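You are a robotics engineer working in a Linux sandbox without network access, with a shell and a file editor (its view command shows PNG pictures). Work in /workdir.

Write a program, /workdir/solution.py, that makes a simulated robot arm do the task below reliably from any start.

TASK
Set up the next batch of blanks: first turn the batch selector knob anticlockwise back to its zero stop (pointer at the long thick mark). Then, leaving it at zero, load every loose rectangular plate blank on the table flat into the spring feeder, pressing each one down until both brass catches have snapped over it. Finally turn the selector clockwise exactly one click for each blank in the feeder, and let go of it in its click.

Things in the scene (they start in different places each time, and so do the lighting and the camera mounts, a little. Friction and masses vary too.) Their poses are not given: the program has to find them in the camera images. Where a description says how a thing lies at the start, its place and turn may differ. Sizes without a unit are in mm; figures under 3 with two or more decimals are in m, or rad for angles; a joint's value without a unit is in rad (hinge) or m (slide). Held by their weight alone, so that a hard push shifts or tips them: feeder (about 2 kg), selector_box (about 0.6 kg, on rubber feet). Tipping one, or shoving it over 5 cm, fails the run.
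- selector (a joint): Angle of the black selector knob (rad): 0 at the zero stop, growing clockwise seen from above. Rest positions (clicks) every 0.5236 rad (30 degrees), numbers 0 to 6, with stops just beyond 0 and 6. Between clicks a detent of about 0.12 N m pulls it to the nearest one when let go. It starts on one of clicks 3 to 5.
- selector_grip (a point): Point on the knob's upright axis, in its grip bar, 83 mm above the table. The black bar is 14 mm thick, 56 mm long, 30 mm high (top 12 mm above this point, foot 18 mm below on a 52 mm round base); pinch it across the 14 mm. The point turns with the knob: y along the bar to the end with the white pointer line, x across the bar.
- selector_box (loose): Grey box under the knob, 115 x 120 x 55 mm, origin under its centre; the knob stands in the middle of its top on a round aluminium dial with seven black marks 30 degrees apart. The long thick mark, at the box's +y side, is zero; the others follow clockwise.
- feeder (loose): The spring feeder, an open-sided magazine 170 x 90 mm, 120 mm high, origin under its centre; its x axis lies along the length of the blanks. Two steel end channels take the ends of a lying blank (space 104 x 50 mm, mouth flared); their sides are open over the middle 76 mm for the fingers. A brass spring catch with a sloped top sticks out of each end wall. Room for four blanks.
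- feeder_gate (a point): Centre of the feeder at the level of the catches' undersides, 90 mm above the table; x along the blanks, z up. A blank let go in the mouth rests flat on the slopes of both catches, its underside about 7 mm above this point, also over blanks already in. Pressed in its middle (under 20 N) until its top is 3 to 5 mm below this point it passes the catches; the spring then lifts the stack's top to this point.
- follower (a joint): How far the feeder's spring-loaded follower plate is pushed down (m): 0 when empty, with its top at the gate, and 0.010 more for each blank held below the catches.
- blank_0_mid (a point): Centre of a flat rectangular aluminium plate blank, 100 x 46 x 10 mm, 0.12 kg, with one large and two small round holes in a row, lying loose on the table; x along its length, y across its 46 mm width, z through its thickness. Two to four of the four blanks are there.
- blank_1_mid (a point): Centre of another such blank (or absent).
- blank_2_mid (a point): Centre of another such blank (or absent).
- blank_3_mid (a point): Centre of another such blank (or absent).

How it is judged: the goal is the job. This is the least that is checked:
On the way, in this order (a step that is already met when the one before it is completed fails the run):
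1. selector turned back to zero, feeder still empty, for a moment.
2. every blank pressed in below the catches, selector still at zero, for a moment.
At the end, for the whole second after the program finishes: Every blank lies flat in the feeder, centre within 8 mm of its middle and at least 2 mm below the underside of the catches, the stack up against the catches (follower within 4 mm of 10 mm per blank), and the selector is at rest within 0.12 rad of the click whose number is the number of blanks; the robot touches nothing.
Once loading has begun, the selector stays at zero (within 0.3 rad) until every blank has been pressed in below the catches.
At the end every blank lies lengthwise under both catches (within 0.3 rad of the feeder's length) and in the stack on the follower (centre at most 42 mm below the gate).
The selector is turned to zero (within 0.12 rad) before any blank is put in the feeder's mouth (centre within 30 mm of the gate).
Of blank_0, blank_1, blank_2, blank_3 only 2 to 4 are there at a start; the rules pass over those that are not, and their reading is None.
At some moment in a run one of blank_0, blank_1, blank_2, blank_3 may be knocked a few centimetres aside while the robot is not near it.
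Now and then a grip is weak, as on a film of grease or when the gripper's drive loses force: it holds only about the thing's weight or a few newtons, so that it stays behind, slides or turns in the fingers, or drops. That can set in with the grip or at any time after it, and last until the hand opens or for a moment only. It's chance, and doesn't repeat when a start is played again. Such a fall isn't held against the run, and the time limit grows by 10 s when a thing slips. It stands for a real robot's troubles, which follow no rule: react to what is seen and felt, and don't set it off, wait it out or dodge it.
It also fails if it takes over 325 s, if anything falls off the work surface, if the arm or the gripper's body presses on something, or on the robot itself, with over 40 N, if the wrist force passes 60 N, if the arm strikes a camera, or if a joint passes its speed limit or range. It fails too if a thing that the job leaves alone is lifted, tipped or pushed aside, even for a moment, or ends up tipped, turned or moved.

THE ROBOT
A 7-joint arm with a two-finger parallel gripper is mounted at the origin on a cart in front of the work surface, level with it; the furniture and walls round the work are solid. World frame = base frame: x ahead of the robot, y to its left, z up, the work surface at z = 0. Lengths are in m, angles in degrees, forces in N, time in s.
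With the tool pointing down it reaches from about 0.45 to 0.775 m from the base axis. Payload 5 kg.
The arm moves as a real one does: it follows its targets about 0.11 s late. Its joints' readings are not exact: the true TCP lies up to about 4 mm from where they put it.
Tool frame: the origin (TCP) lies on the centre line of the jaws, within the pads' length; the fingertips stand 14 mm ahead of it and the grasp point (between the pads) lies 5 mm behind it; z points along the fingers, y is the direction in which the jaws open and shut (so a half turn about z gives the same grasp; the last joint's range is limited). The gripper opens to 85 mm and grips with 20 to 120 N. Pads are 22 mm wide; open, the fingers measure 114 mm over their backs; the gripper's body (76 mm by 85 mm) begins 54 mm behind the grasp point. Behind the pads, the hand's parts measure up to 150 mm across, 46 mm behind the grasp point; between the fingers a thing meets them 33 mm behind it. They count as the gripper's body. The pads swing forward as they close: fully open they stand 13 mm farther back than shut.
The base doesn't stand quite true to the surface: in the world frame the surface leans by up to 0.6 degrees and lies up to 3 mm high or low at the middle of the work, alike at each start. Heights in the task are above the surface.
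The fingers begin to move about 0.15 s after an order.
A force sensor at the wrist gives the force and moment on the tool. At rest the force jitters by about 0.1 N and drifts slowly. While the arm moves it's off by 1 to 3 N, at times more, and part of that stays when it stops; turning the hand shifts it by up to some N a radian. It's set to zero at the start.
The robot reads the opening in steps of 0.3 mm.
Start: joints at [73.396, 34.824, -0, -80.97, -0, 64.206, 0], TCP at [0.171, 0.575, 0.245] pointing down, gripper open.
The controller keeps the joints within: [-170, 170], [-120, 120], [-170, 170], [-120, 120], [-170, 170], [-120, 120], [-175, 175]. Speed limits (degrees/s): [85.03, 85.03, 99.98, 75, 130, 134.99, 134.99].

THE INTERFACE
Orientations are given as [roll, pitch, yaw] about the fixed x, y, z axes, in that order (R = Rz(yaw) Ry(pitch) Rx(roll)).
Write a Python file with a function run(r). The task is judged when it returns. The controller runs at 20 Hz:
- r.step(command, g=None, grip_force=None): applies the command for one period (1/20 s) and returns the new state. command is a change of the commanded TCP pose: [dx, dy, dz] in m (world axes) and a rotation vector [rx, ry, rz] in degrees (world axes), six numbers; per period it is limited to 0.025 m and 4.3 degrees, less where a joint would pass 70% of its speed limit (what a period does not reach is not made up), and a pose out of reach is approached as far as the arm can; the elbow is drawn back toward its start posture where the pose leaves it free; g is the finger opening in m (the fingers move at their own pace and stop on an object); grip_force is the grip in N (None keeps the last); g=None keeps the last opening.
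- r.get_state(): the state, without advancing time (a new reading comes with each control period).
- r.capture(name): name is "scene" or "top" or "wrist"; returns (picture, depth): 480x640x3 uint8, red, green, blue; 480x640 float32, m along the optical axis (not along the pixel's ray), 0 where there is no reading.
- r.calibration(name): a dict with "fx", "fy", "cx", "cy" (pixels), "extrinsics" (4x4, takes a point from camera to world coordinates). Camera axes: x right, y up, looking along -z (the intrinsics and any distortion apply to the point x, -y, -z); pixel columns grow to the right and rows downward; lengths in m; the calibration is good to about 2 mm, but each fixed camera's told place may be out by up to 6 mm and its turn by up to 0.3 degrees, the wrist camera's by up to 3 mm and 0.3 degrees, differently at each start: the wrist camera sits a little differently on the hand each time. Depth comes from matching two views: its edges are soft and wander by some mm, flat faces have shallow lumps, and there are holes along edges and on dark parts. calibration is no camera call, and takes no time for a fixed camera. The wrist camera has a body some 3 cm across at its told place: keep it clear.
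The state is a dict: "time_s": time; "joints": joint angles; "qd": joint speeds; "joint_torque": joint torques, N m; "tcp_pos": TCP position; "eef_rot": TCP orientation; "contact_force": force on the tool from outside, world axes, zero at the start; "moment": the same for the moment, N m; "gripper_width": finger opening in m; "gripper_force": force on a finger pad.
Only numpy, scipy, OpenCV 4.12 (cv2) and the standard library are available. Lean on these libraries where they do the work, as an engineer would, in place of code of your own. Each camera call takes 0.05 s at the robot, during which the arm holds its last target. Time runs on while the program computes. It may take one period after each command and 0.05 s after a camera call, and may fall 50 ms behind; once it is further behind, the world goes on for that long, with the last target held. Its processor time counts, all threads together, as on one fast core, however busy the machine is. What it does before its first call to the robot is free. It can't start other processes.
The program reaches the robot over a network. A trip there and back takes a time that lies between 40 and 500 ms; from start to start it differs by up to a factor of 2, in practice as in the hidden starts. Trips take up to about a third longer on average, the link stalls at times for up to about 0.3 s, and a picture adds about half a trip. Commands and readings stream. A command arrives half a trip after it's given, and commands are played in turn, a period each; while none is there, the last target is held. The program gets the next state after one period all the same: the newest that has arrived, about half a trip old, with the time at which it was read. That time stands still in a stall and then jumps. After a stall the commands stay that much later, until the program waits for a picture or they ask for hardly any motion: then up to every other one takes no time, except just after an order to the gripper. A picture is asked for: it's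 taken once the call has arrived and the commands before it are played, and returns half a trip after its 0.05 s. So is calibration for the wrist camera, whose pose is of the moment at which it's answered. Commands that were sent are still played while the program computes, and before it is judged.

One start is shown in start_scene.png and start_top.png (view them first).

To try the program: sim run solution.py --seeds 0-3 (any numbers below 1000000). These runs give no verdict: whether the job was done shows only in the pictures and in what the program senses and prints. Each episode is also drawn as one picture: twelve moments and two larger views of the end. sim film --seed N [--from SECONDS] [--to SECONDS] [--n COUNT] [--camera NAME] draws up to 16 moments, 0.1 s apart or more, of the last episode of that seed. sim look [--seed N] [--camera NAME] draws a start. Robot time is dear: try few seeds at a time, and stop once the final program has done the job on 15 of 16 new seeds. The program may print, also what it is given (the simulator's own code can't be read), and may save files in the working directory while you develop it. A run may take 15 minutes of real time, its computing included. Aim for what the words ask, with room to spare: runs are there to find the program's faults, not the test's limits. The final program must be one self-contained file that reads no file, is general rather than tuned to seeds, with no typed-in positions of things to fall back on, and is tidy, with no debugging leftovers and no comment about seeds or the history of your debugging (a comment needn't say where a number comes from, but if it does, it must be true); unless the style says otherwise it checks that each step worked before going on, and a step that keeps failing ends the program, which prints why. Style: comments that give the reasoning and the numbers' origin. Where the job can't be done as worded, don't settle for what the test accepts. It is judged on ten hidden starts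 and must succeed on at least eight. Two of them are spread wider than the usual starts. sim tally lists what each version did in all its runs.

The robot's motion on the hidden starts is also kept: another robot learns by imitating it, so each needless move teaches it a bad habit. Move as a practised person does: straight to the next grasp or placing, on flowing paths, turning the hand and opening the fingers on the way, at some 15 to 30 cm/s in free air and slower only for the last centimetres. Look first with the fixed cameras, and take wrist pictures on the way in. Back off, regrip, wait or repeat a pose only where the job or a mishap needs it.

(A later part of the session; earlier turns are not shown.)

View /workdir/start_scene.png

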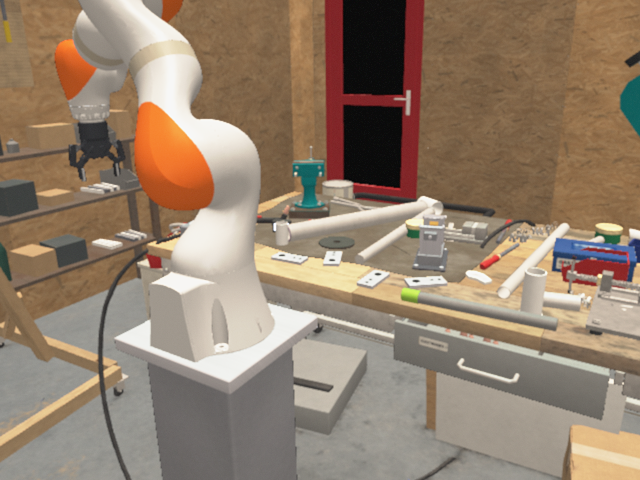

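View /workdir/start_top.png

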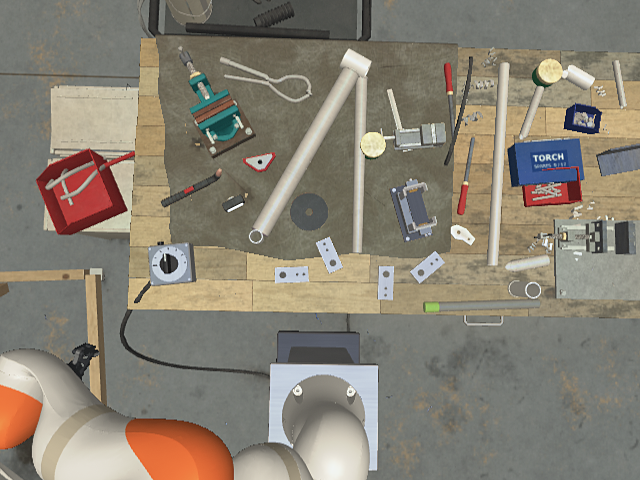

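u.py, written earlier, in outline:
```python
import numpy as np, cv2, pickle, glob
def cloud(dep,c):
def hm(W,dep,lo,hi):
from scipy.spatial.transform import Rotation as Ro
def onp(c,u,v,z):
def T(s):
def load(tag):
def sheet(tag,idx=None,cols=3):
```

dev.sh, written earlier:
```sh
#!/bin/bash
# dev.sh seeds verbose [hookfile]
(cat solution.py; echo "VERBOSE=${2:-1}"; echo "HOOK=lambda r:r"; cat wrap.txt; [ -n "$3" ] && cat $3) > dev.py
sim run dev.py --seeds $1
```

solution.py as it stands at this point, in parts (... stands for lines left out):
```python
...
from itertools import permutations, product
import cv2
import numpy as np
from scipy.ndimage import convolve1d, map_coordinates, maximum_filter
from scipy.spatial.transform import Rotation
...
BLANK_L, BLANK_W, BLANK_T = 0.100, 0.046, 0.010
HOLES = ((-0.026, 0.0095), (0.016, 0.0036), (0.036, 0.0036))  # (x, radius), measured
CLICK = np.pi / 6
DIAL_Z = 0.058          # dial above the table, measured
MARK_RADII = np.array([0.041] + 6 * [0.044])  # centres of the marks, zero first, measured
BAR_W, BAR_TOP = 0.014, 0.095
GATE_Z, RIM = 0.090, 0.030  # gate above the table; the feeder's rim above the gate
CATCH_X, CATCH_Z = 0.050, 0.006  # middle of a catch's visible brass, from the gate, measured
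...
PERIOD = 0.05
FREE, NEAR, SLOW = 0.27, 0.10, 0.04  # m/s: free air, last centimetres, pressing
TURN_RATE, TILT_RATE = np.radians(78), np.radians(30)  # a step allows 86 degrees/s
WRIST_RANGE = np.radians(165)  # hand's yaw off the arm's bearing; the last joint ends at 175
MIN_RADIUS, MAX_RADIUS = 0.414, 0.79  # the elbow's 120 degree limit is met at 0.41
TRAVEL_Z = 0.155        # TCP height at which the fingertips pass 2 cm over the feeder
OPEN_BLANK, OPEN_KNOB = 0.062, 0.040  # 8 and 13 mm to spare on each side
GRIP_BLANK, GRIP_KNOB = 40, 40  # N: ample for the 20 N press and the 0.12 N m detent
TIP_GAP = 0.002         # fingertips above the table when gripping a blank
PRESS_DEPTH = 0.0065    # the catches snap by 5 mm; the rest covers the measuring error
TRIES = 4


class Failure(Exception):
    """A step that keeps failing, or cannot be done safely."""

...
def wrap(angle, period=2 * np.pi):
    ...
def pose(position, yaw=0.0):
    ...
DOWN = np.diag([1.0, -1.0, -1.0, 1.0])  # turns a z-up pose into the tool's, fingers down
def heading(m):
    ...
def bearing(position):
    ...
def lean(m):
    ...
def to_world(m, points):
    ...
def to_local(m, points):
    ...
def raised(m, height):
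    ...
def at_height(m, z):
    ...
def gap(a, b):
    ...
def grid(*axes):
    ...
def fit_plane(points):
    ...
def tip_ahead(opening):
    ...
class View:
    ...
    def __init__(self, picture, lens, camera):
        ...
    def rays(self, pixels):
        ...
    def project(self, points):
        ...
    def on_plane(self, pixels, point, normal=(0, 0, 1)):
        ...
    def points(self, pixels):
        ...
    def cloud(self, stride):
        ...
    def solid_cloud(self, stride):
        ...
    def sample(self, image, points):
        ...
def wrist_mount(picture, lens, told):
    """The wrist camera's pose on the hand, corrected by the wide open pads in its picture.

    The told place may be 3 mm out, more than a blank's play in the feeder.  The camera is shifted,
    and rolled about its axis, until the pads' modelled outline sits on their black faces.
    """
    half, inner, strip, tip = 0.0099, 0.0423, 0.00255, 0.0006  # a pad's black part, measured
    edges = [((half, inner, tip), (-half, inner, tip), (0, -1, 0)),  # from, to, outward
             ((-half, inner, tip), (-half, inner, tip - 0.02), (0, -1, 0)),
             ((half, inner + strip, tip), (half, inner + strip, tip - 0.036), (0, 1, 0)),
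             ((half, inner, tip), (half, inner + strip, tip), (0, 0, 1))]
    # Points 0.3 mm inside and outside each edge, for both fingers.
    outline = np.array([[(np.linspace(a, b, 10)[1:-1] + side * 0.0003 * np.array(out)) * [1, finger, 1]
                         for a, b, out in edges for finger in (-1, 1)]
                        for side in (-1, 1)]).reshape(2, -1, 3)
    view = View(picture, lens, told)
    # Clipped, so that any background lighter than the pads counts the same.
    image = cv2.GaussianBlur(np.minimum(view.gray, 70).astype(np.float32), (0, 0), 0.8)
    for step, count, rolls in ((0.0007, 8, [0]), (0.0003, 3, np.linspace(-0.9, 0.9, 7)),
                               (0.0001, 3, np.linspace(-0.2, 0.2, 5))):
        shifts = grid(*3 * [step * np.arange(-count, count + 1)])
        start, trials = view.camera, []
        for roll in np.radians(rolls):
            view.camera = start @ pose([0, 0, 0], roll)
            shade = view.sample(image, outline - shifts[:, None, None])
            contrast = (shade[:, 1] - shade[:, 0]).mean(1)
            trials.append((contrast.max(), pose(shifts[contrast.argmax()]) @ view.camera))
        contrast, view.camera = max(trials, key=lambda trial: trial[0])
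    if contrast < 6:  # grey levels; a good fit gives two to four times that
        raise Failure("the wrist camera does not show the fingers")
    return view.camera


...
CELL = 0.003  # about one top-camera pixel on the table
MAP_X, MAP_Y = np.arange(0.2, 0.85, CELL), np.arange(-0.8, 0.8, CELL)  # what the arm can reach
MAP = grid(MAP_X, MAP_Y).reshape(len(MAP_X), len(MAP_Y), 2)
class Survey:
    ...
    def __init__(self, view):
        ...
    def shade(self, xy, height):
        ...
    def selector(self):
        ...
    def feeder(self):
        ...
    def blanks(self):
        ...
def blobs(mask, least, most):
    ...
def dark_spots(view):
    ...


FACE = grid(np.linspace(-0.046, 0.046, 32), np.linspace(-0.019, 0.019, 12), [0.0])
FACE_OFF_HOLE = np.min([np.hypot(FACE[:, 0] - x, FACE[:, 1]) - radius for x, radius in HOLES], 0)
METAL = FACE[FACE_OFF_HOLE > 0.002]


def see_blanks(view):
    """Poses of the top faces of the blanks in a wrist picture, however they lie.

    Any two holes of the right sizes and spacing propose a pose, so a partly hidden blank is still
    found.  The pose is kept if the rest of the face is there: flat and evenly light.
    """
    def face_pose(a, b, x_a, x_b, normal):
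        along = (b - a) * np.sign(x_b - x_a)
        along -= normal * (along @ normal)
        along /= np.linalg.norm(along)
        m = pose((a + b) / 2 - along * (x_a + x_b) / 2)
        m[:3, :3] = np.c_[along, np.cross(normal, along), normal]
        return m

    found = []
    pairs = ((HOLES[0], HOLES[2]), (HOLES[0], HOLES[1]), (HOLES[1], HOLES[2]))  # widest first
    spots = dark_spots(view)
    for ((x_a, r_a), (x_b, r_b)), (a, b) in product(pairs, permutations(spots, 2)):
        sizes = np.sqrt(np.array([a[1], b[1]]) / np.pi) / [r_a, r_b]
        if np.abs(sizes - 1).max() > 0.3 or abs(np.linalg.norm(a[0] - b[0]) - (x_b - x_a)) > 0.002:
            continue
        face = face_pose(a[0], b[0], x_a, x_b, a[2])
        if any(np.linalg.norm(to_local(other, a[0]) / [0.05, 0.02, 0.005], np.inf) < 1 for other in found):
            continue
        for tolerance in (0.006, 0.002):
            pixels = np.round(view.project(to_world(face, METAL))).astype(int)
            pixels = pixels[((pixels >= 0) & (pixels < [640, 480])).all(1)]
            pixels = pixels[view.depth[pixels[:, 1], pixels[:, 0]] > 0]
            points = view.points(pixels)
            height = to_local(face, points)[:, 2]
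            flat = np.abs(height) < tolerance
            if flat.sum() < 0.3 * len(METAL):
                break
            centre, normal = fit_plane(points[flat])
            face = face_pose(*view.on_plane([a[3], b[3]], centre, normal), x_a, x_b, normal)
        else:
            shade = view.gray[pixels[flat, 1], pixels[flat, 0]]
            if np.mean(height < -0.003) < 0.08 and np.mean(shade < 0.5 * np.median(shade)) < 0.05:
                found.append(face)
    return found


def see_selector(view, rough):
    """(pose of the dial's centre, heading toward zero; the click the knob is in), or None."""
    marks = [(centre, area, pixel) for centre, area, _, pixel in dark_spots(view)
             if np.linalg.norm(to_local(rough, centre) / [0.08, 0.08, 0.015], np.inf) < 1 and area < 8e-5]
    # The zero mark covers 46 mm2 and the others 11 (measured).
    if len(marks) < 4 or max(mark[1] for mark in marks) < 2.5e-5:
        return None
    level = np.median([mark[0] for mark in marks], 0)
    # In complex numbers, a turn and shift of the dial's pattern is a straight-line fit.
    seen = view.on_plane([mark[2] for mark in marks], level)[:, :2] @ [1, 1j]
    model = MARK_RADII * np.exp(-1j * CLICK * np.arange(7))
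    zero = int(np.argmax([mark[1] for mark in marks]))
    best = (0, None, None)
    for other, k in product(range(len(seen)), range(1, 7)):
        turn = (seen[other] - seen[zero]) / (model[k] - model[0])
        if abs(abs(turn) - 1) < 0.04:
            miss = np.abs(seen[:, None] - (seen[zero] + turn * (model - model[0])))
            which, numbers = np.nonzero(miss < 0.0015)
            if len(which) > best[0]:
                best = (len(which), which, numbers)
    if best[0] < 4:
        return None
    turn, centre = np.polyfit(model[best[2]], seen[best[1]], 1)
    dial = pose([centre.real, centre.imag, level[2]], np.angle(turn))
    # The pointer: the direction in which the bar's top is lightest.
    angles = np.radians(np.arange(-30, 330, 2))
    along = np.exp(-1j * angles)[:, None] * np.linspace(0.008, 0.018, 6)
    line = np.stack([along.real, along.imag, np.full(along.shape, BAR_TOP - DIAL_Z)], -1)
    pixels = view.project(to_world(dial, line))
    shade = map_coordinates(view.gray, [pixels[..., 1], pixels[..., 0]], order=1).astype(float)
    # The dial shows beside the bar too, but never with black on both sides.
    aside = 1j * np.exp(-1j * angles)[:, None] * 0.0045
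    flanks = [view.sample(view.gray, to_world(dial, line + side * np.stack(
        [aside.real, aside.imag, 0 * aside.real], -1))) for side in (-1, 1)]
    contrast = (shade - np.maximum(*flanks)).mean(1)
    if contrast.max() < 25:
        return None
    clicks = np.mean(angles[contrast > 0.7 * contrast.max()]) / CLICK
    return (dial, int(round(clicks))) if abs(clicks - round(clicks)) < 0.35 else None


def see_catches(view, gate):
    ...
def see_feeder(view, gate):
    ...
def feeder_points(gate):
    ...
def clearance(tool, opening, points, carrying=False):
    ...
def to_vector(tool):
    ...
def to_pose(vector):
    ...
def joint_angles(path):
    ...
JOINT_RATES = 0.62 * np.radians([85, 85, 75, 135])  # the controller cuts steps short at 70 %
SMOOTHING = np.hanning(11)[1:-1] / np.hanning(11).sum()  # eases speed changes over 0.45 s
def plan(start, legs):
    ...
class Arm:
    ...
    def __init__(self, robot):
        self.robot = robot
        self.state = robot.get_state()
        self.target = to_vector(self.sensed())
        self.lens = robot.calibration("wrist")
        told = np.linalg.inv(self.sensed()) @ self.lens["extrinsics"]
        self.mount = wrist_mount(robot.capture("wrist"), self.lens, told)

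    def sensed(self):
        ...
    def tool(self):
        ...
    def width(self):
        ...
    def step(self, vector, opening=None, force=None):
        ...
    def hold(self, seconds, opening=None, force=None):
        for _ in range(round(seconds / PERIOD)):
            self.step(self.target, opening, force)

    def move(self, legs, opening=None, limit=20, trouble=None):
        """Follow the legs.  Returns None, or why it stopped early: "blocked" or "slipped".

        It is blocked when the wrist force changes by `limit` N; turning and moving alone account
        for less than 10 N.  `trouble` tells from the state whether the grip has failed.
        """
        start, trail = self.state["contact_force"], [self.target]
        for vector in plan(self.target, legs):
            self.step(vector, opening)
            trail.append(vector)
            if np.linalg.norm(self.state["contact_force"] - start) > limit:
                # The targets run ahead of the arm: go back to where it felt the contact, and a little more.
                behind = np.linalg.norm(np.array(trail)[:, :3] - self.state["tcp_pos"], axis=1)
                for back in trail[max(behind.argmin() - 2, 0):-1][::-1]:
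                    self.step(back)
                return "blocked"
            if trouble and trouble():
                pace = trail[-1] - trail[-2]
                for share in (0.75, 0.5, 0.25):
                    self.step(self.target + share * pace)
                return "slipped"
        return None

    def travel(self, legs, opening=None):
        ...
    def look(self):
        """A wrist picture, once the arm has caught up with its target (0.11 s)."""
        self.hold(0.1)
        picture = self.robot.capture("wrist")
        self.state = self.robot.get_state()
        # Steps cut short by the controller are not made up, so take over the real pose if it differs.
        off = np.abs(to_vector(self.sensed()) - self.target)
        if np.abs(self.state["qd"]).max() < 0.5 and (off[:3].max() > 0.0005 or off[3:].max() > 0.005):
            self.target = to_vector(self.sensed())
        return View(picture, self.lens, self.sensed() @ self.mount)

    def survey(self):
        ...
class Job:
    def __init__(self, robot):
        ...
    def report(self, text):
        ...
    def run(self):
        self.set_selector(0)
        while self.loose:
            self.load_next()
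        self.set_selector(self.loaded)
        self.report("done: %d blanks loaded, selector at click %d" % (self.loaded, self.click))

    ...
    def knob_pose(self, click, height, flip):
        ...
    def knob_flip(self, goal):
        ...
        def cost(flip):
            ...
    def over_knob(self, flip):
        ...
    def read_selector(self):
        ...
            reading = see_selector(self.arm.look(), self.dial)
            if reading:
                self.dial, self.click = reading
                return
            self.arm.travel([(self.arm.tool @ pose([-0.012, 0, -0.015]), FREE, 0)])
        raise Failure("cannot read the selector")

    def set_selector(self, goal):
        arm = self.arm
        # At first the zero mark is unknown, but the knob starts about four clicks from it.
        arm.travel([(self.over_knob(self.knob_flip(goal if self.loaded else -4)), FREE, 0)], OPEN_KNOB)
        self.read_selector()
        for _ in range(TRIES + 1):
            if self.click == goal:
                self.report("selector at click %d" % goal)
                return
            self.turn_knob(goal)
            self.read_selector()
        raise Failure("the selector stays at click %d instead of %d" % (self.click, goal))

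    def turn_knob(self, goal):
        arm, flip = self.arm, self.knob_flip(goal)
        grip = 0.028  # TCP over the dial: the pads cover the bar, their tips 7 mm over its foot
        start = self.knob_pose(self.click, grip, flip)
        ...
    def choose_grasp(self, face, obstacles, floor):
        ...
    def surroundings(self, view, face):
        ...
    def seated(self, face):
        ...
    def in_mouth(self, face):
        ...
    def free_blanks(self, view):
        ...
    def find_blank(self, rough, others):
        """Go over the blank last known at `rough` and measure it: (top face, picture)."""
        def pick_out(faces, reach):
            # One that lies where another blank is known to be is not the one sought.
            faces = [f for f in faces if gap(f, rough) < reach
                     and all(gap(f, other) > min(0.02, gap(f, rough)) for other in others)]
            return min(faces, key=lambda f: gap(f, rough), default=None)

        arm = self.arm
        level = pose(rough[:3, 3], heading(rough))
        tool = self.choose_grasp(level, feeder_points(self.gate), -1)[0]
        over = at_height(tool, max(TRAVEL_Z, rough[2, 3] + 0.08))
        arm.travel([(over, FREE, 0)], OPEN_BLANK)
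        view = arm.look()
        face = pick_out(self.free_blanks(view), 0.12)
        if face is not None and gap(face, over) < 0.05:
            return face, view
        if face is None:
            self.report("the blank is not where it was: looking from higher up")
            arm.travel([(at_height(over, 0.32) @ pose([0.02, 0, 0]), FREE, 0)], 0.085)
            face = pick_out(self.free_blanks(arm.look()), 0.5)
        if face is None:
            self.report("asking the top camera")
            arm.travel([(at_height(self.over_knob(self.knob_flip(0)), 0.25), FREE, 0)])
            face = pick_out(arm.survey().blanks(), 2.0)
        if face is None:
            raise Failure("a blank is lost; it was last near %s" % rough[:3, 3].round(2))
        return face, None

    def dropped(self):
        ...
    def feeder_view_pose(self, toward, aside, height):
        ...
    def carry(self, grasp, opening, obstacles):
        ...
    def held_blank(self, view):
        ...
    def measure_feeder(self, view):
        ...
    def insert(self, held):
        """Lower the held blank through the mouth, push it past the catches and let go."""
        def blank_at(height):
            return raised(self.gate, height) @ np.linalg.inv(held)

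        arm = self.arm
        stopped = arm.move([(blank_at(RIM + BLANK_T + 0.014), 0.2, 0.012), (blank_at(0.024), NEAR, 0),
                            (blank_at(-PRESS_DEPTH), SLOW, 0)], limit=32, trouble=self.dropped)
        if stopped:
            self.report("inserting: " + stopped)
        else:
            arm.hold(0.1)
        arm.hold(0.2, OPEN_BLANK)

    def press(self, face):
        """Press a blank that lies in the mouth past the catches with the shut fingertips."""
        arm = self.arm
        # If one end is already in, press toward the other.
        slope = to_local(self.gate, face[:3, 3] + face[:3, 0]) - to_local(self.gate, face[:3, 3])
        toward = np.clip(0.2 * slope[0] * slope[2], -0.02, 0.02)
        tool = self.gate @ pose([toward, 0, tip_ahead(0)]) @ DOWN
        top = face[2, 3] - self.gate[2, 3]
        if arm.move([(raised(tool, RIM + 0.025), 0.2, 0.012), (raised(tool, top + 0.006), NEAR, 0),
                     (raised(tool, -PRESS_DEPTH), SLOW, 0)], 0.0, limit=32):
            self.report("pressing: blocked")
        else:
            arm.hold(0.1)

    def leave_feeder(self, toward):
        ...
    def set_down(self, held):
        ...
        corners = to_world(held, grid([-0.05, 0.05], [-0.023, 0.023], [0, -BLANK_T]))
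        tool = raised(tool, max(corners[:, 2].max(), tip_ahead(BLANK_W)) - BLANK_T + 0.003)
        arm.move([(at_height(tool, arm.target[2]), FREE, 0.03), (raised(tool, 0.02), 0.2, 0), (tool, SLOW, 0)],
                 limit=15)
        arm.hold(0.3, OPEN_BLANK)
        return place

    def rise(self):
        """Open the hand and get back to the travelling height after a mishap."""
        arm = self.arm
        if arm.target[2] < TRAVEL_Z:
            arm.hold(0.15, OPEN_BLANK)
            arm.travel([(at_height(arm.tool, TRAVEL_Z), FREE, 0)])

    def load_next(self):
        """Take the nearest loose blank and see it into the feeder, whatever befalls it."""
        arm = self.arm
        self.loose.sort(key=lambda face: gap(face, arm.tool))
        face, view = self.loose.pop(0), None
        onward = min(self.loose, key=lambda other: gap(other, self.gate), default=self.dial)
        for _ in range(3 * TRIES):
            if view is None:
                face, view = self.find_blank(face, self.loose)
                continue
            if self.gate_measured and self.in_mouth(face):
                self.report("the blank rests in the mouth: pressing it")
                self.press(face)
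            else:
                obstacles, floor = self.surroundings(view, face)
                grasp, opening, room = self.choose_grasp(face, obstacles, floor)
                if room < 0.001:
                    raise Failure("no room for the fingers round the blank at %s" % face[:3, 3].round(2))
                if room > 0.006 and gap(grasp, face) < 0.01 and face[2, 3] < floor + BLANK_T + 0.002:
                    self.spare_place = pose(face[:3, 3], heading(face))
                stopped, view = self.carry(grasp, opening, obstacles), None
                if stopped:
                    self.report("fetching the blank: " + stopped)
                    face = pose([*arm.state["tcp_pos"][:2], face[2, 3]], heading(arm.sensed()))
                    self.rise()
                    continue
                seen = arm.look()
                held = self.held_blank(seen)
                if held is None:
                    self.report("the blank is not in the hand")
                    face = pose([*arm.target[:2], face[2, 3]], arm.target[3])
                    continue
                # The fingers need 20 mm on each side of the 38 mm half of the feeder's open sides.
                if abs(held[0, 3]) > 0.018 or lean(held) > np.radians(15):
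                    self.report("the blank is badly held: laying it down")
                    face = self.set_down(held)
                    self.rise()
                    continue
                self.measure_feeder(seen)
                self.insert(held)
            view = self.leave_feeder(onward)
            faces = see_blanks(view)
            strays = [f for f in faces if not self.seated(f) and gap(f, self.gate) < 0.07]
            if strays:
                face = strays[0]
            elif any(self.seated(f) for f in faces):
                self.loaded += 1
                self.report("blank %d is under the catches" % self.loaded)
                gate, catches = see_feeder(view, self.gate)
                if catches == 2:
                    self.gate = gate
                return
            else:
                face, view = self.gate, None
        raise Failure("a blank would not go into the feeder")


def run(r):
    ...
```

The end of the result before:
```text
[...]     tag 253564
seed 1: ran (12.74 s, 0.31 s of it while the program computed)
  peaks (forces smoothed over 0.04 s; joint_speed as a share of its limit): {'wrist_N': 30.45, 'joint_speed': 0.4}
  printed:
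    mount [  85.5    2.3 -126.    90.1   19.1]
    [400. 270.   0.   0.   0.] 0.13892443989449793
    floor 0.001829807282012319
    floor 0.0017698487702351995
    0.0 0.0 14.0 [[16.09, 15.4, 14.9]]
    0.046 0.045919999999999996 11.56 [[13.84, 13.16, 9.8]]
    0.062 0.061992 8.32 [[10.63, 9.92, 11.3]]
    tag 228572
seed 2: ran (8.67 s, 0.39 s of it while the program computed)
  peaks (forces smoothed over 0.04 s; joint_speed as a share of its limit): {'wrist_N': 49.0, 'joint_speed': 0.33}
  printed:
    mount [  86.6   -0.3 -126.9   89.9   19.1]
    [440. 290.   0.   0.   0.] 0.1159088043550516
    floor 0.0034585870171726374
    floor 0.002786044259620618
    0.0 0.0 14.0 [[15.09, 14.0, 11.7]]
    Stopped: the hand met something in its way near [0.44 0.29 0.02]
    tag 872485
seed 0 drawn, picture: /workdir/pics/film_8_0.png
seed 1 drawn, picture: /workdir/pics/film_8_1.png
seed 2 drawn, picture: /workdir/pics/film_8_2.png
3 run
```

```bash
cd /workdir; cat > grab2.txt <<'E'
def _g(self):
    arm=self.arm
    arm.travel([(self.over_knob(self.knob_flip(-4)), FREE, 0)], OPEN_KNOB);self.read_selector()
    b=min(self.loose,key=lambda f:gap(f,arm.tool));f,v=self.find_blank(b,[])
    arm.travel([(at_height(arm.tool,.085),FREE,0)]);arm.look()
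    arm.travel([(at_height(arm.tool,.04),FREE,0)]);arm.look()
Job.run=_g
E
./dev.sh 1-3 0 grab2.txt | tee out.txt; cat > a6.py <<'E'
from u import *
import solution as S,sys
from itertools import permutations
for tag in sys.argv[1:]:
  D=load(tag);print(tag)
  for (n,_,s,_),v in zip(D['pics'][2:],D['V'][2:]):
    if n!='wrist':continue
    sp=S.dark_spots(v);o=[]
    m=[a for a in sp if abs(a[0][2]-.058)<.01 and a[1]<2e-5]
    if len(m)>=5:
        P=v.on_plane([a[3] for a in m],np.median([a[0] for a in m],0))[:,:2];k=np.linalg.lstsq(np.c_[2*P,np.ones(len(P))],(P**2).sum(1),rcond=None)[0];o.append(('dial',round((np.sqrt(k[2]+k[:2]@k[:2])/.044-1)*100,2)))
    for f in S.see_blanks(v):
        h=[[a for a in sp if np.linalg.norm(a[0]-S.to_world(f,[x,0,0]))<.003] for x in(-.026,.036)]
        if all(h):
            P=v.on_plane([h[0][0][3],h[1][0][3]],f[:3,3],f[:3,2]);e=np.linalg.norm(P[0]-P[1])/.062-1;H=v.camera[2,3]-f[2,3]
            o.append(('blank',round(e*100,2),round(H,3),round(f[2,3]*1000,2),round((f[2,3]+e*H)*1000,2),round(np.degrees(S.lean(f)),1)))
    print('  ',s['time_s'],np.round(s['tcp_pos'][2],3),[tuple(map(str,x)) for x in o])
E
python3 a6.py $(grep tag out.txt | awk '{print $2}')
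```

```text
seed 1: ran (7.57 s, 0.38 s of it while the program computed)
  peaks (forces smoothed over 0.04 s; joint_speed as a share of its limit): {'wrist_N': 2.06, 'joint_speed': 0.43}
  printed:
    tag 228572
seed 2: ran (7.44 s, 0.36 s of it while the program computed)
  peaks (forces smoothed over 0.04 s; joint_speed as a share of its limit): {'wrist_N': 3.27, 'joint_speed': 0.45}
  printed:
    tag 872485
seed 3: ran (8.31 s, 0.36 s of it while the program computed)
  peaks (forces smoothed over 0.04 s; joint_speed as a share of its limit): {'wrist_N': 2.05, 'joint_speed': 0.46}
  printed:
    tag 394547
seed 1 drawn, picture: /workdir/pics/film_11_1.png
seed 2 drawn, picture: /workdir/pics/film_11_2.png
seed 3 drawn, picture: /workdir/pics/film_11_3.png
3 run
228572
   2.6583 0.182 [('dial', '0.26')]
   4.4917 0.155 [('blank', '0.2', '0.271', '10.33', '10.88', '0.5')]
   5.4083 0.085 [('blank', '0.18', '0.201', '10.3', '10.66', '0.6')]
   6.25 0.04 [('blank', '0.3', '0.156', '10.33', '10.8', '0.3')]
872485
   2.6917 0.197 [('dial', '-0.59')]
   4.275 0.155 [('blank', '-0.57', '0.269', '12.47', '10.93', '0.3')]
   5.2917 0.085 [('blank', '-0.8', '0.2', '12.04', '10.45', '0.5')]
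   6.1167 0.04 [('blank', '-0.89', '0.155', '12.05', '10.68', '0.4')]
394547
   3.125 0.191 [('dial', '0.58')]
   5.2167 0.155 [('blank', '0.25', '0.271', '9.52', '10.19', '0.6')]
   6.15 0.085 [('blank', '0.18', '0.201', '9.72', '10.07', '0.4')]
   6.9917 0.04 [('blank', '0.46', '0.156', '9.8', '10.51', '0.2')]
```

```bash
cd /workdir; python3 - <<'E'
s=open('solution.py').read()
s=s.replace("""    half, inner, strip, tip = 0.0099, 0.0423, 0.00255, 0.0006  # a pad's black part, measured
""","""    # A pad's black part, measured; its end is placed so that heights agree with touching the table.
    half, inner, strip, tip = 0.0099, 0.0423, 0.00255, -0.0017
""")
s=s.replace("TIP_GAP = 0.002         # fingertips above the table when gripping a blank","TIP_GAP = 0.0035        # fingertips over the table at a grip: 1 mm too low would mean about 60 N")
s=s.replace("""    turn, centre = np.polyfit(model[best[2]], seen[best[1]], 1)
    dial = pose([centre.real, centre.imag, level[2]], np.angle(turn))
""","""    turn, centre = np.polyfit(model[best[2]], seen[best[1]], 1)
    # The pattern's known size gives its distance better than the depth does.
    eye = view.camera[:3, 3]
    dial = pose(eye + ([centre.real, centre.imag, level[2]] - eye) / abs(turn), np.angle(turn))
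""")
s=s.replace('''def see_blanks(view):
    """Poses of the top faces of the blanks in a wrist picture, however they lie.
''','''def see_blanks(view, depth_errors=None):
    """Poses of the top faces of the blanks in a wrist picture, however they lie.
''')
s=s.replace("""    found.  The pose is kept if the rest of the face is there: flat and evenly light.
""","""    found.  The pose is kept if the rest of the face is there: flat and evenly light.  The outer
    holes also serve as a ruler: how much too long the depth reads is added to `depth_errors`.
""")
s=s.replace("""            face = face_pose(*view.on_plane([a[3], b[3]], centre, normal), x_a, x_b, normal)
""","""            holes = view.on_plane([a[3], b[3]], centre, normal)
            face = face_pose(*holes, x_a, x_b, normal)
""")
s=s.replace("""                found.append(face)
    return found
""","""                found.append(face)
                if depth_errors is not None and x_b - x_a > 0.06 and lean(face) < 0.1:
                    stretch = np.linalg.norm(holes[1] - holes[0]) / (x_b - x_a)
                    depth_errors.append(-to_local(view.camera, centre)[2] * (1 - 1 / stretch))
    return found
""")
s=s.replace("""        picture = self.robot.capture("wrist")
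        self.state""","""        rgb, depth = self.robot.capture("wrist")
        self.state""")
s=s.replace("""        return View(picture, self.lens, self.sensed() @ self.mount)
""","""        # The depth reads up to 2 mm long or short; every blank seen so far tells by how much.
        view = View((rgb, depth), self.lens, self.sensed() @ self.mount)
        see_blanks(view, self.depth_errors)
        if self.depth_errors:
            view.depth = np.where(depth > 0, depth - np.float32(np.median(self.depth_errors)), depth)
        return view
""")
s=s.replace("""        self.lens = robot.calibration("wrist")
""","""        self.depth_errors = []
        self.lens = robot.calibration("wrist")
""")
s=s.replace("""        over = at_height(tool, max(TRAVEL_Z, rough[2, 3] + 0.08))
""","""        # Away from the feeder the tallest thing is the knob, and the look can be closer.
        height = TRAVEL_Z if gap(rough, self.gate) < 0.25 else 0.13
        over = at_height(tool, max(height, rough[2, 3] + 0.08))
""")
open('solution.py','w').write(s)
s=open('wrap.txt').read()
s=s.replace("print('tag',tag)","print('tag',tag,np.round(np.array(ARM[0].depth_errors)*1000,1) if VERBOSE else '')")
open('wrap.txt','w').write(s)
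E
cat > probe.txt <<'E'
def _ins(self,held):
    arm=self.arm;b=lambda h:raised(self.gate,h)@np.linalg.inv(held)
    arm.move([(b(RIM+BLANK_T+.014),.2,.012),(b(.024),NEAR,0)]);arm.hold(.2);f0=arm.state['contact_force'];out=[];z0=b(0)[2,3]
    while arm.target[2]>z0-(.014 if self.loaded==3 else .008):
        arm.step(arm.target-[0,0,.0007 if arm.target[2]>z0-.004 or self.loaded<3 else .00012,0,0,0]);f=arm.state['contact_force']-f0
        out.append((round(float(arm.state['tcp_pos'][2]-z0)*1000,1),*[round(float(x),1) for x in f]))
        if f[2]>24:break
    print(' '.join('%s:%s'%(o[0],o[3]) for o in out[::1 if self.loaded in(0,3) else 2]),np.abs(np.array(out)[:,1:3]).max(0))
    arm.hold(.2,OPEN_BLANK)
Job.insert=_ins
E
./dev.sh 0 1 probe.txt
```

```text
seed 0: ran (49.86 s, 0.59 s of it while the program computed)
  peaks (forces smoothed over 0.04 s; joint_speed as a share of its limit): {'wrist_N': 30.81, 'joint_speed': 0.54}
  printed:
          2.8 read_selector (array([386.8, 437. ,  63.2,  92.2,   0. ]), 4)
          7.3 read_selector (array([385.6, 436.3,  62.2,  92.1,   0. ]), 0)
      7.3 s  selector at click 0
          7.3 choose_grasp (array([421. , 225.3,  16.7, 108. ,   0. ]), 0.062, inf, -1000)
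          8.8 find_blank (array([421. , 225.3,  11.7, -72. ,   0. ]), array([417. , 220.5,  13.9, -74.1,   0.2]))
          8.8 choose_grasp (array([417. , 220.5,  18.9, 105.9,   0. ]), 0.062, np.float64(7.8), np.float64(4.2))
          13.1 held_blank (array([ 0.7, -0. ,  5. ,  0.1,  0. ]), 0.044485, 41.0)
          13.1 measure_feeder [ 537.2 -283.7   90.3  -16.6    0. ]
    23.9:-0.1 23.9:0.0 23.8:0.4 23.4:0.1 22.7:0.1 22.0:0.0 21.4:-0.1 20.7:-0.2 19.9:0.4 19.5:0.8 18.7:1.0 18.0:1.0 17.3:1.7 16.5:2.4 15.8:2.5 15.1:2.3 14.6:2.5 13.7:3.1 13.2:1.1 12.4:1.7 11.7:0.4 10.9:1.2 10.2:4.8 9.5:4.5 9.0:4.7 8.2:4.6 7.5:4.9 7.0:5.0 6.0:4.9 5.4:5.1 4.7:5.1 4.0:5.1 3.3:5.5 2.6:5.4 1.9:5.5 1.2:5.5 0.5:4.8 -0.1:5.2 -0.9:5.3 -1.6:5.5 -2.3:5.6 -2.3:5.6 -3.7:5.6 -4.1:5.5 -4.6:6.0 -5.2:6.0 [1.1 0.8]
          18.1 leave_feeder ([array([ -0.7,   0.2,   0.2, 180. ,   0.4])], array([ 536.7, -284.1,   90.5,  -16.9,    0. ]), 2)
     18.1 s  blank 1 is under the catches
          18.1 choose_grasp (array([ 522.4, -416.6,   16.7,   12. ,    0. ]), 0.062, np.float64(28.0), -1000)
          19.4 find_blank (array([ 522.4, -416.6,   11.7,   12. ,    0. ]), array([ 519.2, -419.7,    9.6,   11.4,    0.6]))
          19.4 choose_grasp (array([ 519.2, -419.7,   14.7,   11.4,    0. ]), 0.062, np.float64(11.0), np.float64(-0.2))
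          22.7 held_blank (array([ 0.5, -0. ,  5. ,  0.2,  0. ]), 0.044485, 40.9)
          22.7 measure_feeder [ 536.8 -283.8   90.5  -16.9    0. ]
    23.9:-0.1 23.8:0.1 22.9:-0.2 22.4:-0.4 22.4:-0.4 19.8:0.2 19.5:0.8 18.8:1.3 17.2:1.5 15.8:2.6 14.5:2.6 12.9:4.9 11.5:0.1 10.1:4.1 8.7:4.4 7.4:4.6 6.0:4.4 4.7:4.5 3.3:4.8 2.0:5.1 1.0:5.4 1.0:5.4 -2.4:5.3 [1.7 0.8]
          27.6 leave_feeder ([array([-0.6,  0.5, -0.2, -0. ,  0.5])], array([ 536.8, -283.7,   90.3,  -16.7,    0. ]), 2)
     27.6 s  blank 2 is under the catches
          27.6 choose_grasp (array([ 380. , -198. ,   16.7,  -90. ,    0. ]), 0.062, np.float64(22.1), -1000)
          29.4 find_blank (array([ 380. , -198. ,   11.7,   90. ,    0. ]), array([ 374.9, -201.7,   11.2,   92.7,    0.1]))
          29.4 choose_grasp (array([ 374.9, -201.7,   16.2,  -87.3,    0. ]), 0.062, np.float64(22.4), np.float64(1.1))
          33.0 held_blank (array([ 0.7, -0.1,  4.8, -0.1,  0. ]), 0.044485, 41.0)
          33.0 measure_feeder [ 537.  -283.9   90.2  -16.7    0. ]
    23.9:0.2 23.9:0.5 22.8:-0.2 21.8:0.1 21.8:0.1 19.2:1.0 18.7:1.8 17.5:2.1 16.0:3.0 14.6:2.6 13.2:3.8 12.0:4.2 10.4:4.6 9.2:4.5 7.7:5.0 6.2:5.0 4.8:5.0 3.7:5.2 2.3:5.6 0.7:5.8 -0.7:5.3 -2.2:5.3 -3.5:5.5 [2. 2.]
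          37.9 leave_feeder ([array([  -0.4,    0.3,    0.1, -179.9,    0.8])], array([ 537.1, -283.6,   90.2,  -16.5,    0. ]), 2)
     37.9 s  blank 3 is under the catches
          37.9 choose_grasp (array([453.5,  90. ,  16.7, -30. ,   0. ]), 0.062, inf, -1000)
          39.8 find_blank (array([453.5,  90. ,  11.7, -30. ,   0. ]), array([451.6,  88.3,  12.6, -29.2,   0.5]))
          39.8 choose_grasp (array([451.6,  88.3,  17.6, -29.2,   0. ]), 0.062, np.float64(30.7), np.float64(3.3))
          43.7 held_blank (array([ 0.6, -0. ,  4.8,  0.1,  0. ]), 0.044485, 41.0)
          43.7 measure_feeder [ 536.8 -284.3   90.3  -16.5    0. ]
    24.1:0.6 23.9:0.8 23.8:1.2 23.4:0.8 22.8:1.0 22.4:1.0 21.6:0.7 20.7:0.8 20.2:1.0 19.5:1.2 18.7:2.0 18.2:2.1 17.5:2.5 16.9:3.3 16.0:3.5 15.4:3.5 15.4:3.5 15.4:3.5 13.3:3.6 13.0:5.3 12.6:3.1 12.1:4.1 11.5:4.5 10.7:4.5 10.2:4.7 9.3:4.9 8.6:4.9 7.9:4.9 7.3:5.0 6.6:5.3 6.1:4.9 5.3:4.9 4.5:5.2 3.8:5.2 3.1:5.2 2.3:5.5 1.8:5.9 1.2:5.8 0.2:5.1 -0.2:5.6 -1.1:5.8 -1.7:5.6 -2.6:5.9 -3.2:5.6 -3.7:5.4 -4.1:5.7 -4.2:5.9 -4.4:5.9 -4.5:5.7 -4.6:5.8 -4.7:5.9 -4.8:5.9 -4.9:6.0 -5.1:6.2 -5.2:6.0 -5.3:5.9 -5.4:5.9 -5.6:5.9 -5.7:6.0 -5.8:9.2 -5.9:11.2 -5.9:13.7 -5.9:16.2 -6.0:18.8 -6.0:21.4 -6.0:24.3 [3.3 1.8]
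    Stopped: the hand met something in its way near [ 0.54 -0.28  0.09]
    tag 253564 [1.1 0.9 1.2 0.9 0.5 0.1 0.3 1.7 1.2 0.8 1.3 0.1 0.1]
seed 0 drawn, picture: /workdir/pics/film_12_0.png
1 run
```

```bash
cd /workdir; python3 - <<'E'
s=open('solution.py').read()
def rep(a,b):
    global s
    assert s.count(a)==1,a
    s=s.replace(a,b)
rep("PRESS_DEPTH = 0.0065    # the catches snap by 5 mm; the rest covers the measuring error","PRESS_DEPTH = 0.0035    # within the 3 to 5 mm asked; four blanks bottom out at 5.7 (by touch)")
rep("GRIP_BLANK, GRIP_KNOB = 40, 40  # N: ample for the 20 N press and the 0.12 N m detent","GRIP_BLANK, GRIP_KNOB = 30, 40  # N: ample for the press (6 N by touch) and the 0.12 N m detent")
rep("""            if np.linalg.norm(self.state["contact_force"] - start) > limit:
""","""            force = self.state["contact_force"]
            if np.linalg.norm(force - start) > limit and np.linalg.norm(force) > np.linalg.norm(start):
""")
rep("It is blocked when the wrist force changes by","It is blocked when the wrist force grows by")
rep("""        arm.travel([(over, FREE, 0)], OPEN_BLANK)
""","""        # After a mishap the hand may be low: it then rises before it moves across.
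        clear = max(over[2, 3], TRAVEL_Z if gap(arm.tool, over) > 0.03 else 0)
        rise = [(at_height(arm.tool, clear), FREE, 0.03)] if arm.target[2] < clear - 0.002 else []
        arm.travel(rise + [(over, FREE, 0)], OPEN_BLANK)
""")
a=s.index("    def rise(self):");b=s.index("    def load_next(self):");s=s[:a]+s[b:]
s=s.replace("                    self.rise()\n","")
rep("gap(face, over) < 0.05","gap(face, over) < 0.06")
rep("""(blank_at(-PRESS_DEPTH), SLOW, 0)], limit=32, trouble=self.dropped)""","""(blank_at(-PRESS_DEPTH), SLOW, 0)], limit=22, trouble=self.dropped)""")
rep("SLOW, 0)], 0.0, limit=32)","SLOW, 0)], 0.0, limit=22)")
a=s.index("            view = self.leave_feeder(onward)");b=s.index("        raise Failure(\"a blank would not go")
s=s[:a]+'''            # The stack looks the same with one blank more or less, so a blank counts only if the
            # fingertips took it down to the gate and it does not lie about afterward.
            pushed = arm.target[2] - tip_ahead(arm.width) < self.gate[2, 3]
            view = self.leave_feeder(onward)
            faces = see_blanks(view)
            strays = [f for f in faces if not self.seated(f) and gap(f, self.gate) < 0.07]
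            if strays:
                face = strays[0]
            elif pushed and any(self.seated(f) for f in faces):
                self.loaded += 1
                self.report("blank %d is under the catches" % self.loaded)
                gate, catches = see_feeder(view, self.gate)
                if catches == 2:
                    self.gate = gate
                # The feeder may have hidden a blank from the top camera.
                self.loose = self.loose or [f for f in faces if not self.seated(f)]
                return
            else:
                face, view = self.gate, None
'''+s[b:]
rep("""        self.set_selector(0)
        while self.loose:
            self.load_next()
        self.set_selector(self.loaded)
""","""        self.approach_selector(-4)  # the zero mark is not yet known; the knob starts near click 4
        self.set_selector(0)
        while self.loose:
            while self.loose:
                self.load_next()
            self.approach_selector(self.loaded)
            # From here the arm hides little of the bench: make sure that nothing was left on it.
            self.loose = self.arm.survey().blanks()
        self.set_selector(self.loaded)
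""")
rep("""    def set_selector(self, goal):
        arm = self.arm
        # At first the zero mark is unknown, but the knob starts about four clicks from it.
        arm.travel([(self.over_knob(self.knob_flip(goal if self.loaded else -4)), FREE, 0)], OPEN_KNOB)
        self.read_selector()
        for _ in range(TRIES + 1):
            if self.click == goal:
                self.report("selector at click %d" % goal)
                return
            self.turn_knob(goal)
            self.read_selector()
""","""    def approach_selector(self, goal):
        self.arm.travel([(self.over_knob(self.knob_flip(goal)), FREE, 0)], OPEN_KNOB)
        self.read_selector()

    def set_selector(self, goal):
        for _ in range(TRIES):
            self.turn_knob(goal)
            self.read_selector()
            if self.click == goal:
                self.report("selector at click %d" % goal)
                return
""")
open('solution.py','w').write(s)
s=open('wrap.txt').read()
s=s.replace("_spy(Job,'choose_grasp',lambda s,a,o:(_d(o[0]),o[1],round(o[2]*1000,1),round(a[2]*1000,1)))","_spy(Job,'carry',lambda s,a,o:(_d(a[0]),a[1],round(float(clearance(*a))*1000,1),o))")
open('wrap.txt','w').write(s)
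E
./dev.sh 0-3
```

```text
seed 0: ran (50.93 s, 0.53 s of it while the program computed)
  peaks (forces smoothed over 0.04 s; joint_speed as a share of its limit): {'wrist_N': 13.16, 'joint_speed': 0.53}
  printed:
          2.7 read_selector (array([386.7, 437. ,  63.1,  92.2,   0. ]), 4)
          7.2 read_selector (array([385.7, 436.3,  61.9,  92.1,   0. ]), 0)
      7.2 s  selector at click 0
          8.7 find_blank (array([421. , 225.3,  11.7, -72. ,   0. ]), array([417. , 220.5,  14. , -74.1,   0.5]))
          12.6 carry (array([417. , 220.5,  19.1, 105.9,   0. ]), 0.062, 7.5, None)
          12.9 held_blank (array([ 0.7, -0. ,  5. ,  0.1,  0. ]), 0.044772, 30.9)
          12.9 measure_feeder [ 537.3 -283.6   90.6  -16.5    0. ]
          16.3 leave_feeder ([array([ -0.7,   0.2,   0.1, 180. ,   0.6])], array([ 536.7, -284.1,   90.7,  -16.9,    0. ]), 2)
     16.3 s  blank 1 is under the catches
          17.4 find_blank (array([ 522.4, -416.6,   11.7,   12. ,    0. ]), array([ 519.1, -419.9,    9.7,   11.4,    0.8]))
          20.4 carry (array([ 519.1, -419.9,   14.7,   11.4,    0. ]), 0.062, 11.0, None)
          20.6 held_blank (array([ 0.5, -0. ,  5.1,  0.2,  0. ]), 0.044772, 30.8)
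          20.6 measure_feeder [ 536.8 -283.8   90.3  -16.9    0. ]
          23.8 leave_feeder ([array([-0.2,  0.4, -0.2, -0. ,  0.5])], array([ 537. , -283.8,   90.1,  -16.7,    0. ]), 2)
     23.8 s  blank 2 is under the catches
          25.6 find_blank (array([ 380. , -198. ,   11.7,   90. ,    0. ]), array([ 374.8, -201.7,   11. ,   92.7,    0.1]))
          28.8 carry (array([ 374.8, -201.7,   16.1,  -87.3,    0. ]), 0.062, 22.5, None)
          29.2 held_blank (array([ 0.5, -0.1,  4.6, -0.1,  0. ]), 0.045058999999999995, 30.9)
          29.2 measure_feeder [ 536.9 -283.8   90.2  -16.7    0. ]
          32.5 leave_feeder ([array([ -0.3,   0.2,   0. , 180. ,   0.8])], array([ 537. , -283.7,   90.2,  -16.7,    0. ]), 2)
     32.5 s  blank 3 is under the catches
          34.4 find_blank (array([453.5,  90. ,  11.7, -30. ,   0. ]), array([451.8,  87.9,  12.7, -29.1,   0.4]))
          38.0 carry (array([451.8,  87.9,  17.8, -29.1,   0. ]), 0.062, 30.2, None)
          38.3 held_blank (array([ 0.3, -0. ,  4.9,  0.1,  0. ]), 0.044772, 30.8)
          38.3 measure_feeder [ 536.8 -284.2   90.4  -16.7    0. ]
          41.5 leave_feeder ([array([-0.4,  0.3, -0.5, -0.1,  0.7])], array([ 537. , -283.7,   90. ,  -16.6,    0. ]), 2)
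     41.5 s  blank 4 is under the catches
          44.7 read_selector (array([385.7, 436.4,  61.3,  92.2,   0. ]), 0)
          49.5 read_selector (array([386.5, 436.9,  63.2,  92.2,   0. ]), 4)
     49.5 s  selector at click 4
     49.5 s  done: 4 blanks loaded, selector at click 4
    tag 253564 [ 1.3  1.   1.1  0.4  0.2  0.1  0.1  1.5  0.9  0.9  1.1 -0.   0.2  0.1]
seed 1: ran (55.29 s, 0.72 s of it while the program computed)
  peaks (forces smoothed over 0.04 s; joint_speed as a share of its limit): {'wrist_N': 13.7, 'joint_speed': 0.61}
  printed:
          2.7 read_selector (array([408.1, 403.7,  62.5,  80.1,   0. ]), 4)
          7.1 read_selector (array([407.4, 403.3,  61.6,  80.1,   0. ]), 0)
      7.1 s  selector at click 0
          8.9 find_blank (array([435. , 106. ,   4.4, 180. ,   0. ]), array([440. ,  97.4,  12.9, 179.4,   0.7]))
          12.4 carry (array([440. ,  97.4,  17.9,  -0.6,   0. ]), 0.062, 36.0, None)
          12.6 held_blank (array([ 0.2, -0. ,  5.3, -0.1,  0. ]), 0.044772, 30.8)
          12.6 measure_feeder [ 631.8 -261.4   90.1   15.8    0. ]
          16.0 leave_feeder ([array([ -0.5,   0.1,  -0.1, 179.9,   0.5])], array([ 631.4, -261.7,   90. ,   15.3,    0. ]), 2)
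     16.0 s  blank 1 is under the catches
          17.2 find_blank (array([ 500.2, -384.6,    4.4, -156. ,    0. ]), array([ 503. , -395.5,    9.8, -155.4,    0.6]))
          20.2 carry (array([ 503. , -395.5,   14.8,   24.6,    0. ]), 0.062, 14.4, None)
          20.4 held_blank (array([ 0.6, -0. ,  5.3, -0.1,  0. ]), 0.044772, 30.8)
          20.4 measure_feeder [ 631.4 -261.4   90.    15.3    0. ]
          23.5 leave_feeder ([array([ -0.3,   0.3,  -0.1, 179.9,   0.5])], array([ 631.6, -261.3,   89.9,   15.6,    0. ]), 2)
     23.5 s  blank 2 is under the catches
          25.2 find_blank (array([ 394. , -222.5,    4.4,  120. ,    0. ]), array([ 397.3, -231.9,   11. ,  122.1,    0.5]))
          27.4 carry (array([ 397.3, -231.9,   16.1,  -57.9,    0. ]), 0.062, 26.8, 'slipped')
     27.4 s  fetching the blank: slipped
          28.3 find_blank (array([ 398.4, -232.1,   11. ,  -57.5,    0. ]), array([ 398.5, -230.8,   11.3,  121.9,    0.6]))
          31.6 carry (array([ 398.5, -230.8,   16.4,  -58.1,    0. ]), 0.062, 28.1, None)
          31.8 held_blank (array([ 0.5, -0.1,  5.7, -0.1,  0. ]), 0.044772, 30.9)
          31.8 measure_feeder [ 631.3 -261.4   89.8   15.6    0. ]
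          34.9 leave_feeder ([array([ -0.3,   0.1,   0.1, 179.9,   0.4])], array([ 631.5, -261.3,   89.9,   15.5,    0. ]), 2)
     34.9 s  blank 3 is under the catches
          36.5 find_blank (array([429.5, -55. ,   4.4,  30. ,   0. ]), array([433.5, -62.5,  11.5,  31.5,   0.6]))
          38.4 carry (array([433.5, -62.5,  16.6,  31.5,   0. ]), 0.062, 5.8, 'slipped')
     38.4 s  fetching the blank: slipped
          39.5 find_blank (array([434.1, -63.3,  11.5,  31.5,   0. ]), array([433.3, -62.3,  11.9,  31.4,   0.4]))
          42.8 carry (array([433.3, -62.3,  17. ,  31.4,   0. ]), 0.062, 6.4, None)
          43.1 held_blank (array([ 0.2, -0. ,  5.6, -0. ,  0. ]), 0.044772, 30.9)
          43.1 measure_feeder [ 631.4 -261.8   90.1   15.5    0. ]
          46.1 leave_feeder ([array([-0.2,  0.3, -0.3, -0. ,  0.4])], array([ 631.6, -261.3,   89.9,   15.6,    0. ]), 2)
     46.1 s  blank 4 is under the catches
          49.1 read_selector (array([407.6, 403.6,  61.7,  80.1,   0. ]), 0)
          53.9 read_selector (array([407.8, 403.7,  62.4,  80.1,   0. ]), 4)
     53.9 s  selector at click 4
     53.9 s  done: 4 blanks loaded, selector at click 4
    tag 228572 [ 0.3  0.6 -6.2  0.2 -0.7  0.3  0.2  0.3 -0.6 -0.1  0.2  0.5  0.1  0.2 -0.7 -0.5 -0.4 -0.4 -0.3]
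seed 2: ran (53.83 s, 0.57 s of it while the program computed)
  peaks (forces smoothed over 0.04 s; joint_speed as a share of its limit): {'wrist_N': 14.14, 'joint_speed': 0.57}
  printed:
          2.7 read_selector (array([411. , 418.7,  62.5,  90.6,   0. ]), 4)
          7.3 read_selector (array([410.6, 418.5,  61.7,  90.7,   0. ]), 0)
      7.3 s  selector at click 0
          8.9 find_blank (array([410.3, 178. ,  18.5, -54. ,   0. ]), array([404.3, 174.5,  13.5, -54. ,   0.3]))
          10.5 carry (array([404.3, 174.5,  18.5, 126. ,   0. ]), 0.062, 15.7, 'blocked')
     10.5 s  fetching the blank: blocked
          11.6 find_blank (array([404.3, 174.6,  13.5, 126. ,   0. ]), array([403.8, 174.7,  13.7, -54. ,   0.6]))
          15.8 carry (array([403.8, 174.7,  18.8, 126. ,   0. ]), 0.062, 15.9, None)
          16.0 held_blank (array([-0.2, -0. ,  5.7, -0. ,  0. ]), 0.044772, 30.8)
          16.0 measure_feeder [ 630.7 -207.4   91.3  -13.8    0. ]
          19.4 leave_feeder ([array([ -0.1,  -0.1,  -0.6, 179.8,   0.2])], array([ 629.9, -207.8,   90.6,  -14. ,    0. ]), 2)
     19.4 s  blank 1 is under the catches
          21.1 find_blank (array([ 446. , -177. ,   18.5,   90. ,    0. ]), array([ 440.8, -182.2,   11.5,   92. ,    0.5]))
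          24.4 carry (array([ 440.8, -182.2,   16.6,  -88. ,    0. ]), 0.062, 25.8, None)
          24.6 held_blank (array([-0.2, -0. ,  5.8, -0.1,  0. ]), 0.044772, 30.8)
          24.6 measure_feeder [ 629.9 -207.4   90.3  -14.     0. ]
          27.8 leave_feeder ([array([ -0.4,  -0.4,   0.1, 180. ,   0.4])], array([ 629.5, -207.8,   90.3,  -14.1,    0. ]), 2)
     27.8 s  blank 2 is under the catches
          29.4 find_blank (array([ 443.6, -327.3,   18.5, -132. ,    0. ]), array([ 437.8, -333.9,   10.5, -133.2,    0.2]))
          32.7 carry (array([ 437.8, -333.9,   15.6,   46.8,    0. ]), 0.062, 30.0, None)
          33.2 held_blank (array([-0.1, -0. ,  5.8, -0. ,  0. ]), 0.044772, 30.8)
          33.2 measure_feeder [ 629.8 -207.5   90.6  -14.1    0. ]
          36.4 leave_feeder ([array([  0.4,   0.1,   0.1, 179.9,   0.4])], array([ 630.5, -207.4,   90.8,  -13.8,    0. ]), 2)
     36.4 s  blank 3 is under the catches
          38.1 find_blank (array([468.3,  40.6,  18.5, -42. ,   0. ]), array([463.2,  34.3,  12.6, -43.1,   0.4]))
          41.4 carry (array([463.2,  34.3,  17.7, -43.1,   0. ]), 0.062, 28.5, None)
          41.6 held_blank (array([-0.2, -0.1,  5.8, -0. ,  0. ]), 0.044772, 30.8)
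          41.6 measure_feeder [ 629.9 -207.7   90.4  -13.8    0. ]
          44.8 leave_feeder ([array([ 0.2,  0.1,  0.5, -0. ,  0.3])], array([ 630.3, -207.3,   90.8,  -13.8,    0. ]), 2)
     44.8 s  blank 4 is under the catches
          47.8 read_selector (array([410.6, 418.6,  61.4,  90.8,   0. ]), 0)
          52.4 read_selector (array([410.8, 418.5,  62.9,  90.7,   0. ]), 4)
     52.4 s  selector at click 4
     52.4 s  done: 4 blanks loaded, selector at click 4
    tag 872485 [-0.9 -0.8 -0.1 -0.8 -1.4 -2.9 -1.2 -0.5 -1.  -1.2 -0.8 -0.1 -0.9 -2.1 -1.1 -1.9]
seed 3: ran (33.57 s, 0.45 s of it while the program computed)
  peaks (forces smoothed over 0.04 s; joint_speed as a share of its limit): {'wrist_N': 14.38, 'joint_speed': 0.62}
  printed:
          3.1 read_selector (array([488.6, 358.9,  62.2,  74.8,   0. ]), 5)
          8.0 read_selector (array([487.7, 358.6,  61.5,  74.8,   0. ]), 0)
      8.0 s  selector at click 0
          10.1 find_blank (array([429.4, -17.2,  13.3, 114. ,   0. ]), array([429.4, -14.2,  11.2, 113.2,   0.4]))
          13.8 carry (array([429.4, -14.2,  16.2, 113.2,   0. ]), 0.062, 45.0, None)
          14.0 held_blank (array([0.3, 0. , 4.9, 0.1, 0. ]), 0.045058999999999995, 30.9)
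          14.0 measure_feeder [ 596.8 -269.    89.5    2.9    0. ]
          17.6 leave_feeder ([array([-0.1,  0.1,  0. , -0.1,  0.6])], array([ 596.8, -268.9,   89.4,    2.9,    0. ]), 2)
     17.6 s  blank 1 is under the catches
          18.9 find_blank (array([ 401.3, -152. ,   13.3,   54. ,    0. ]), array([ 397.6, -147.8,   10.5,   54.8,    0.7]))
          22.1 carry (array([ 397.6, -147.8,   15.6,   54.8,    0. ]), 0.062, 45.4, None)
          22.3 held_blank (array([0.4, 0. , 4.8, 0.1, 0. ]), 0.045058999999999995, 30.9)
          22.3 measure_feeder [ 597.  -269.4   89.5    2.9    0. ]
          25.4 leave_feeder ([array([-0. ,  0.1,  0.1, -0.1,  0.4])], array([ 596.9, -268.9,   89.5,    2.9,    0. ]), 2)
     25.4 s  blank 2 is under the catches
          28.1 read_selector (array([487.8, 358.8,  61.1,  74.9,   0. ]), 0)
          32.2 read_selector (array([487.9, 358.9,  61.8,  75. ,   0. ]), 2)
     32.2 s  selector at click 2
     32.2 s  done: 2 blanks loaded, selector at click 2
    tag 394547 [-0.4 -0.4 -0.3 -0.5 -0.3 -0.4]
seed 0 drawn, picture: /workdir/pics/film_16_0.png
seed 1 drawn, picture: /workdir/pics/film_16_1.png
seed 2 drawn, picture: /workdir/pics/film_16_2.png
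seed 3 drawn, picture: /workdir/pics/film_16_3.png
4 run
```

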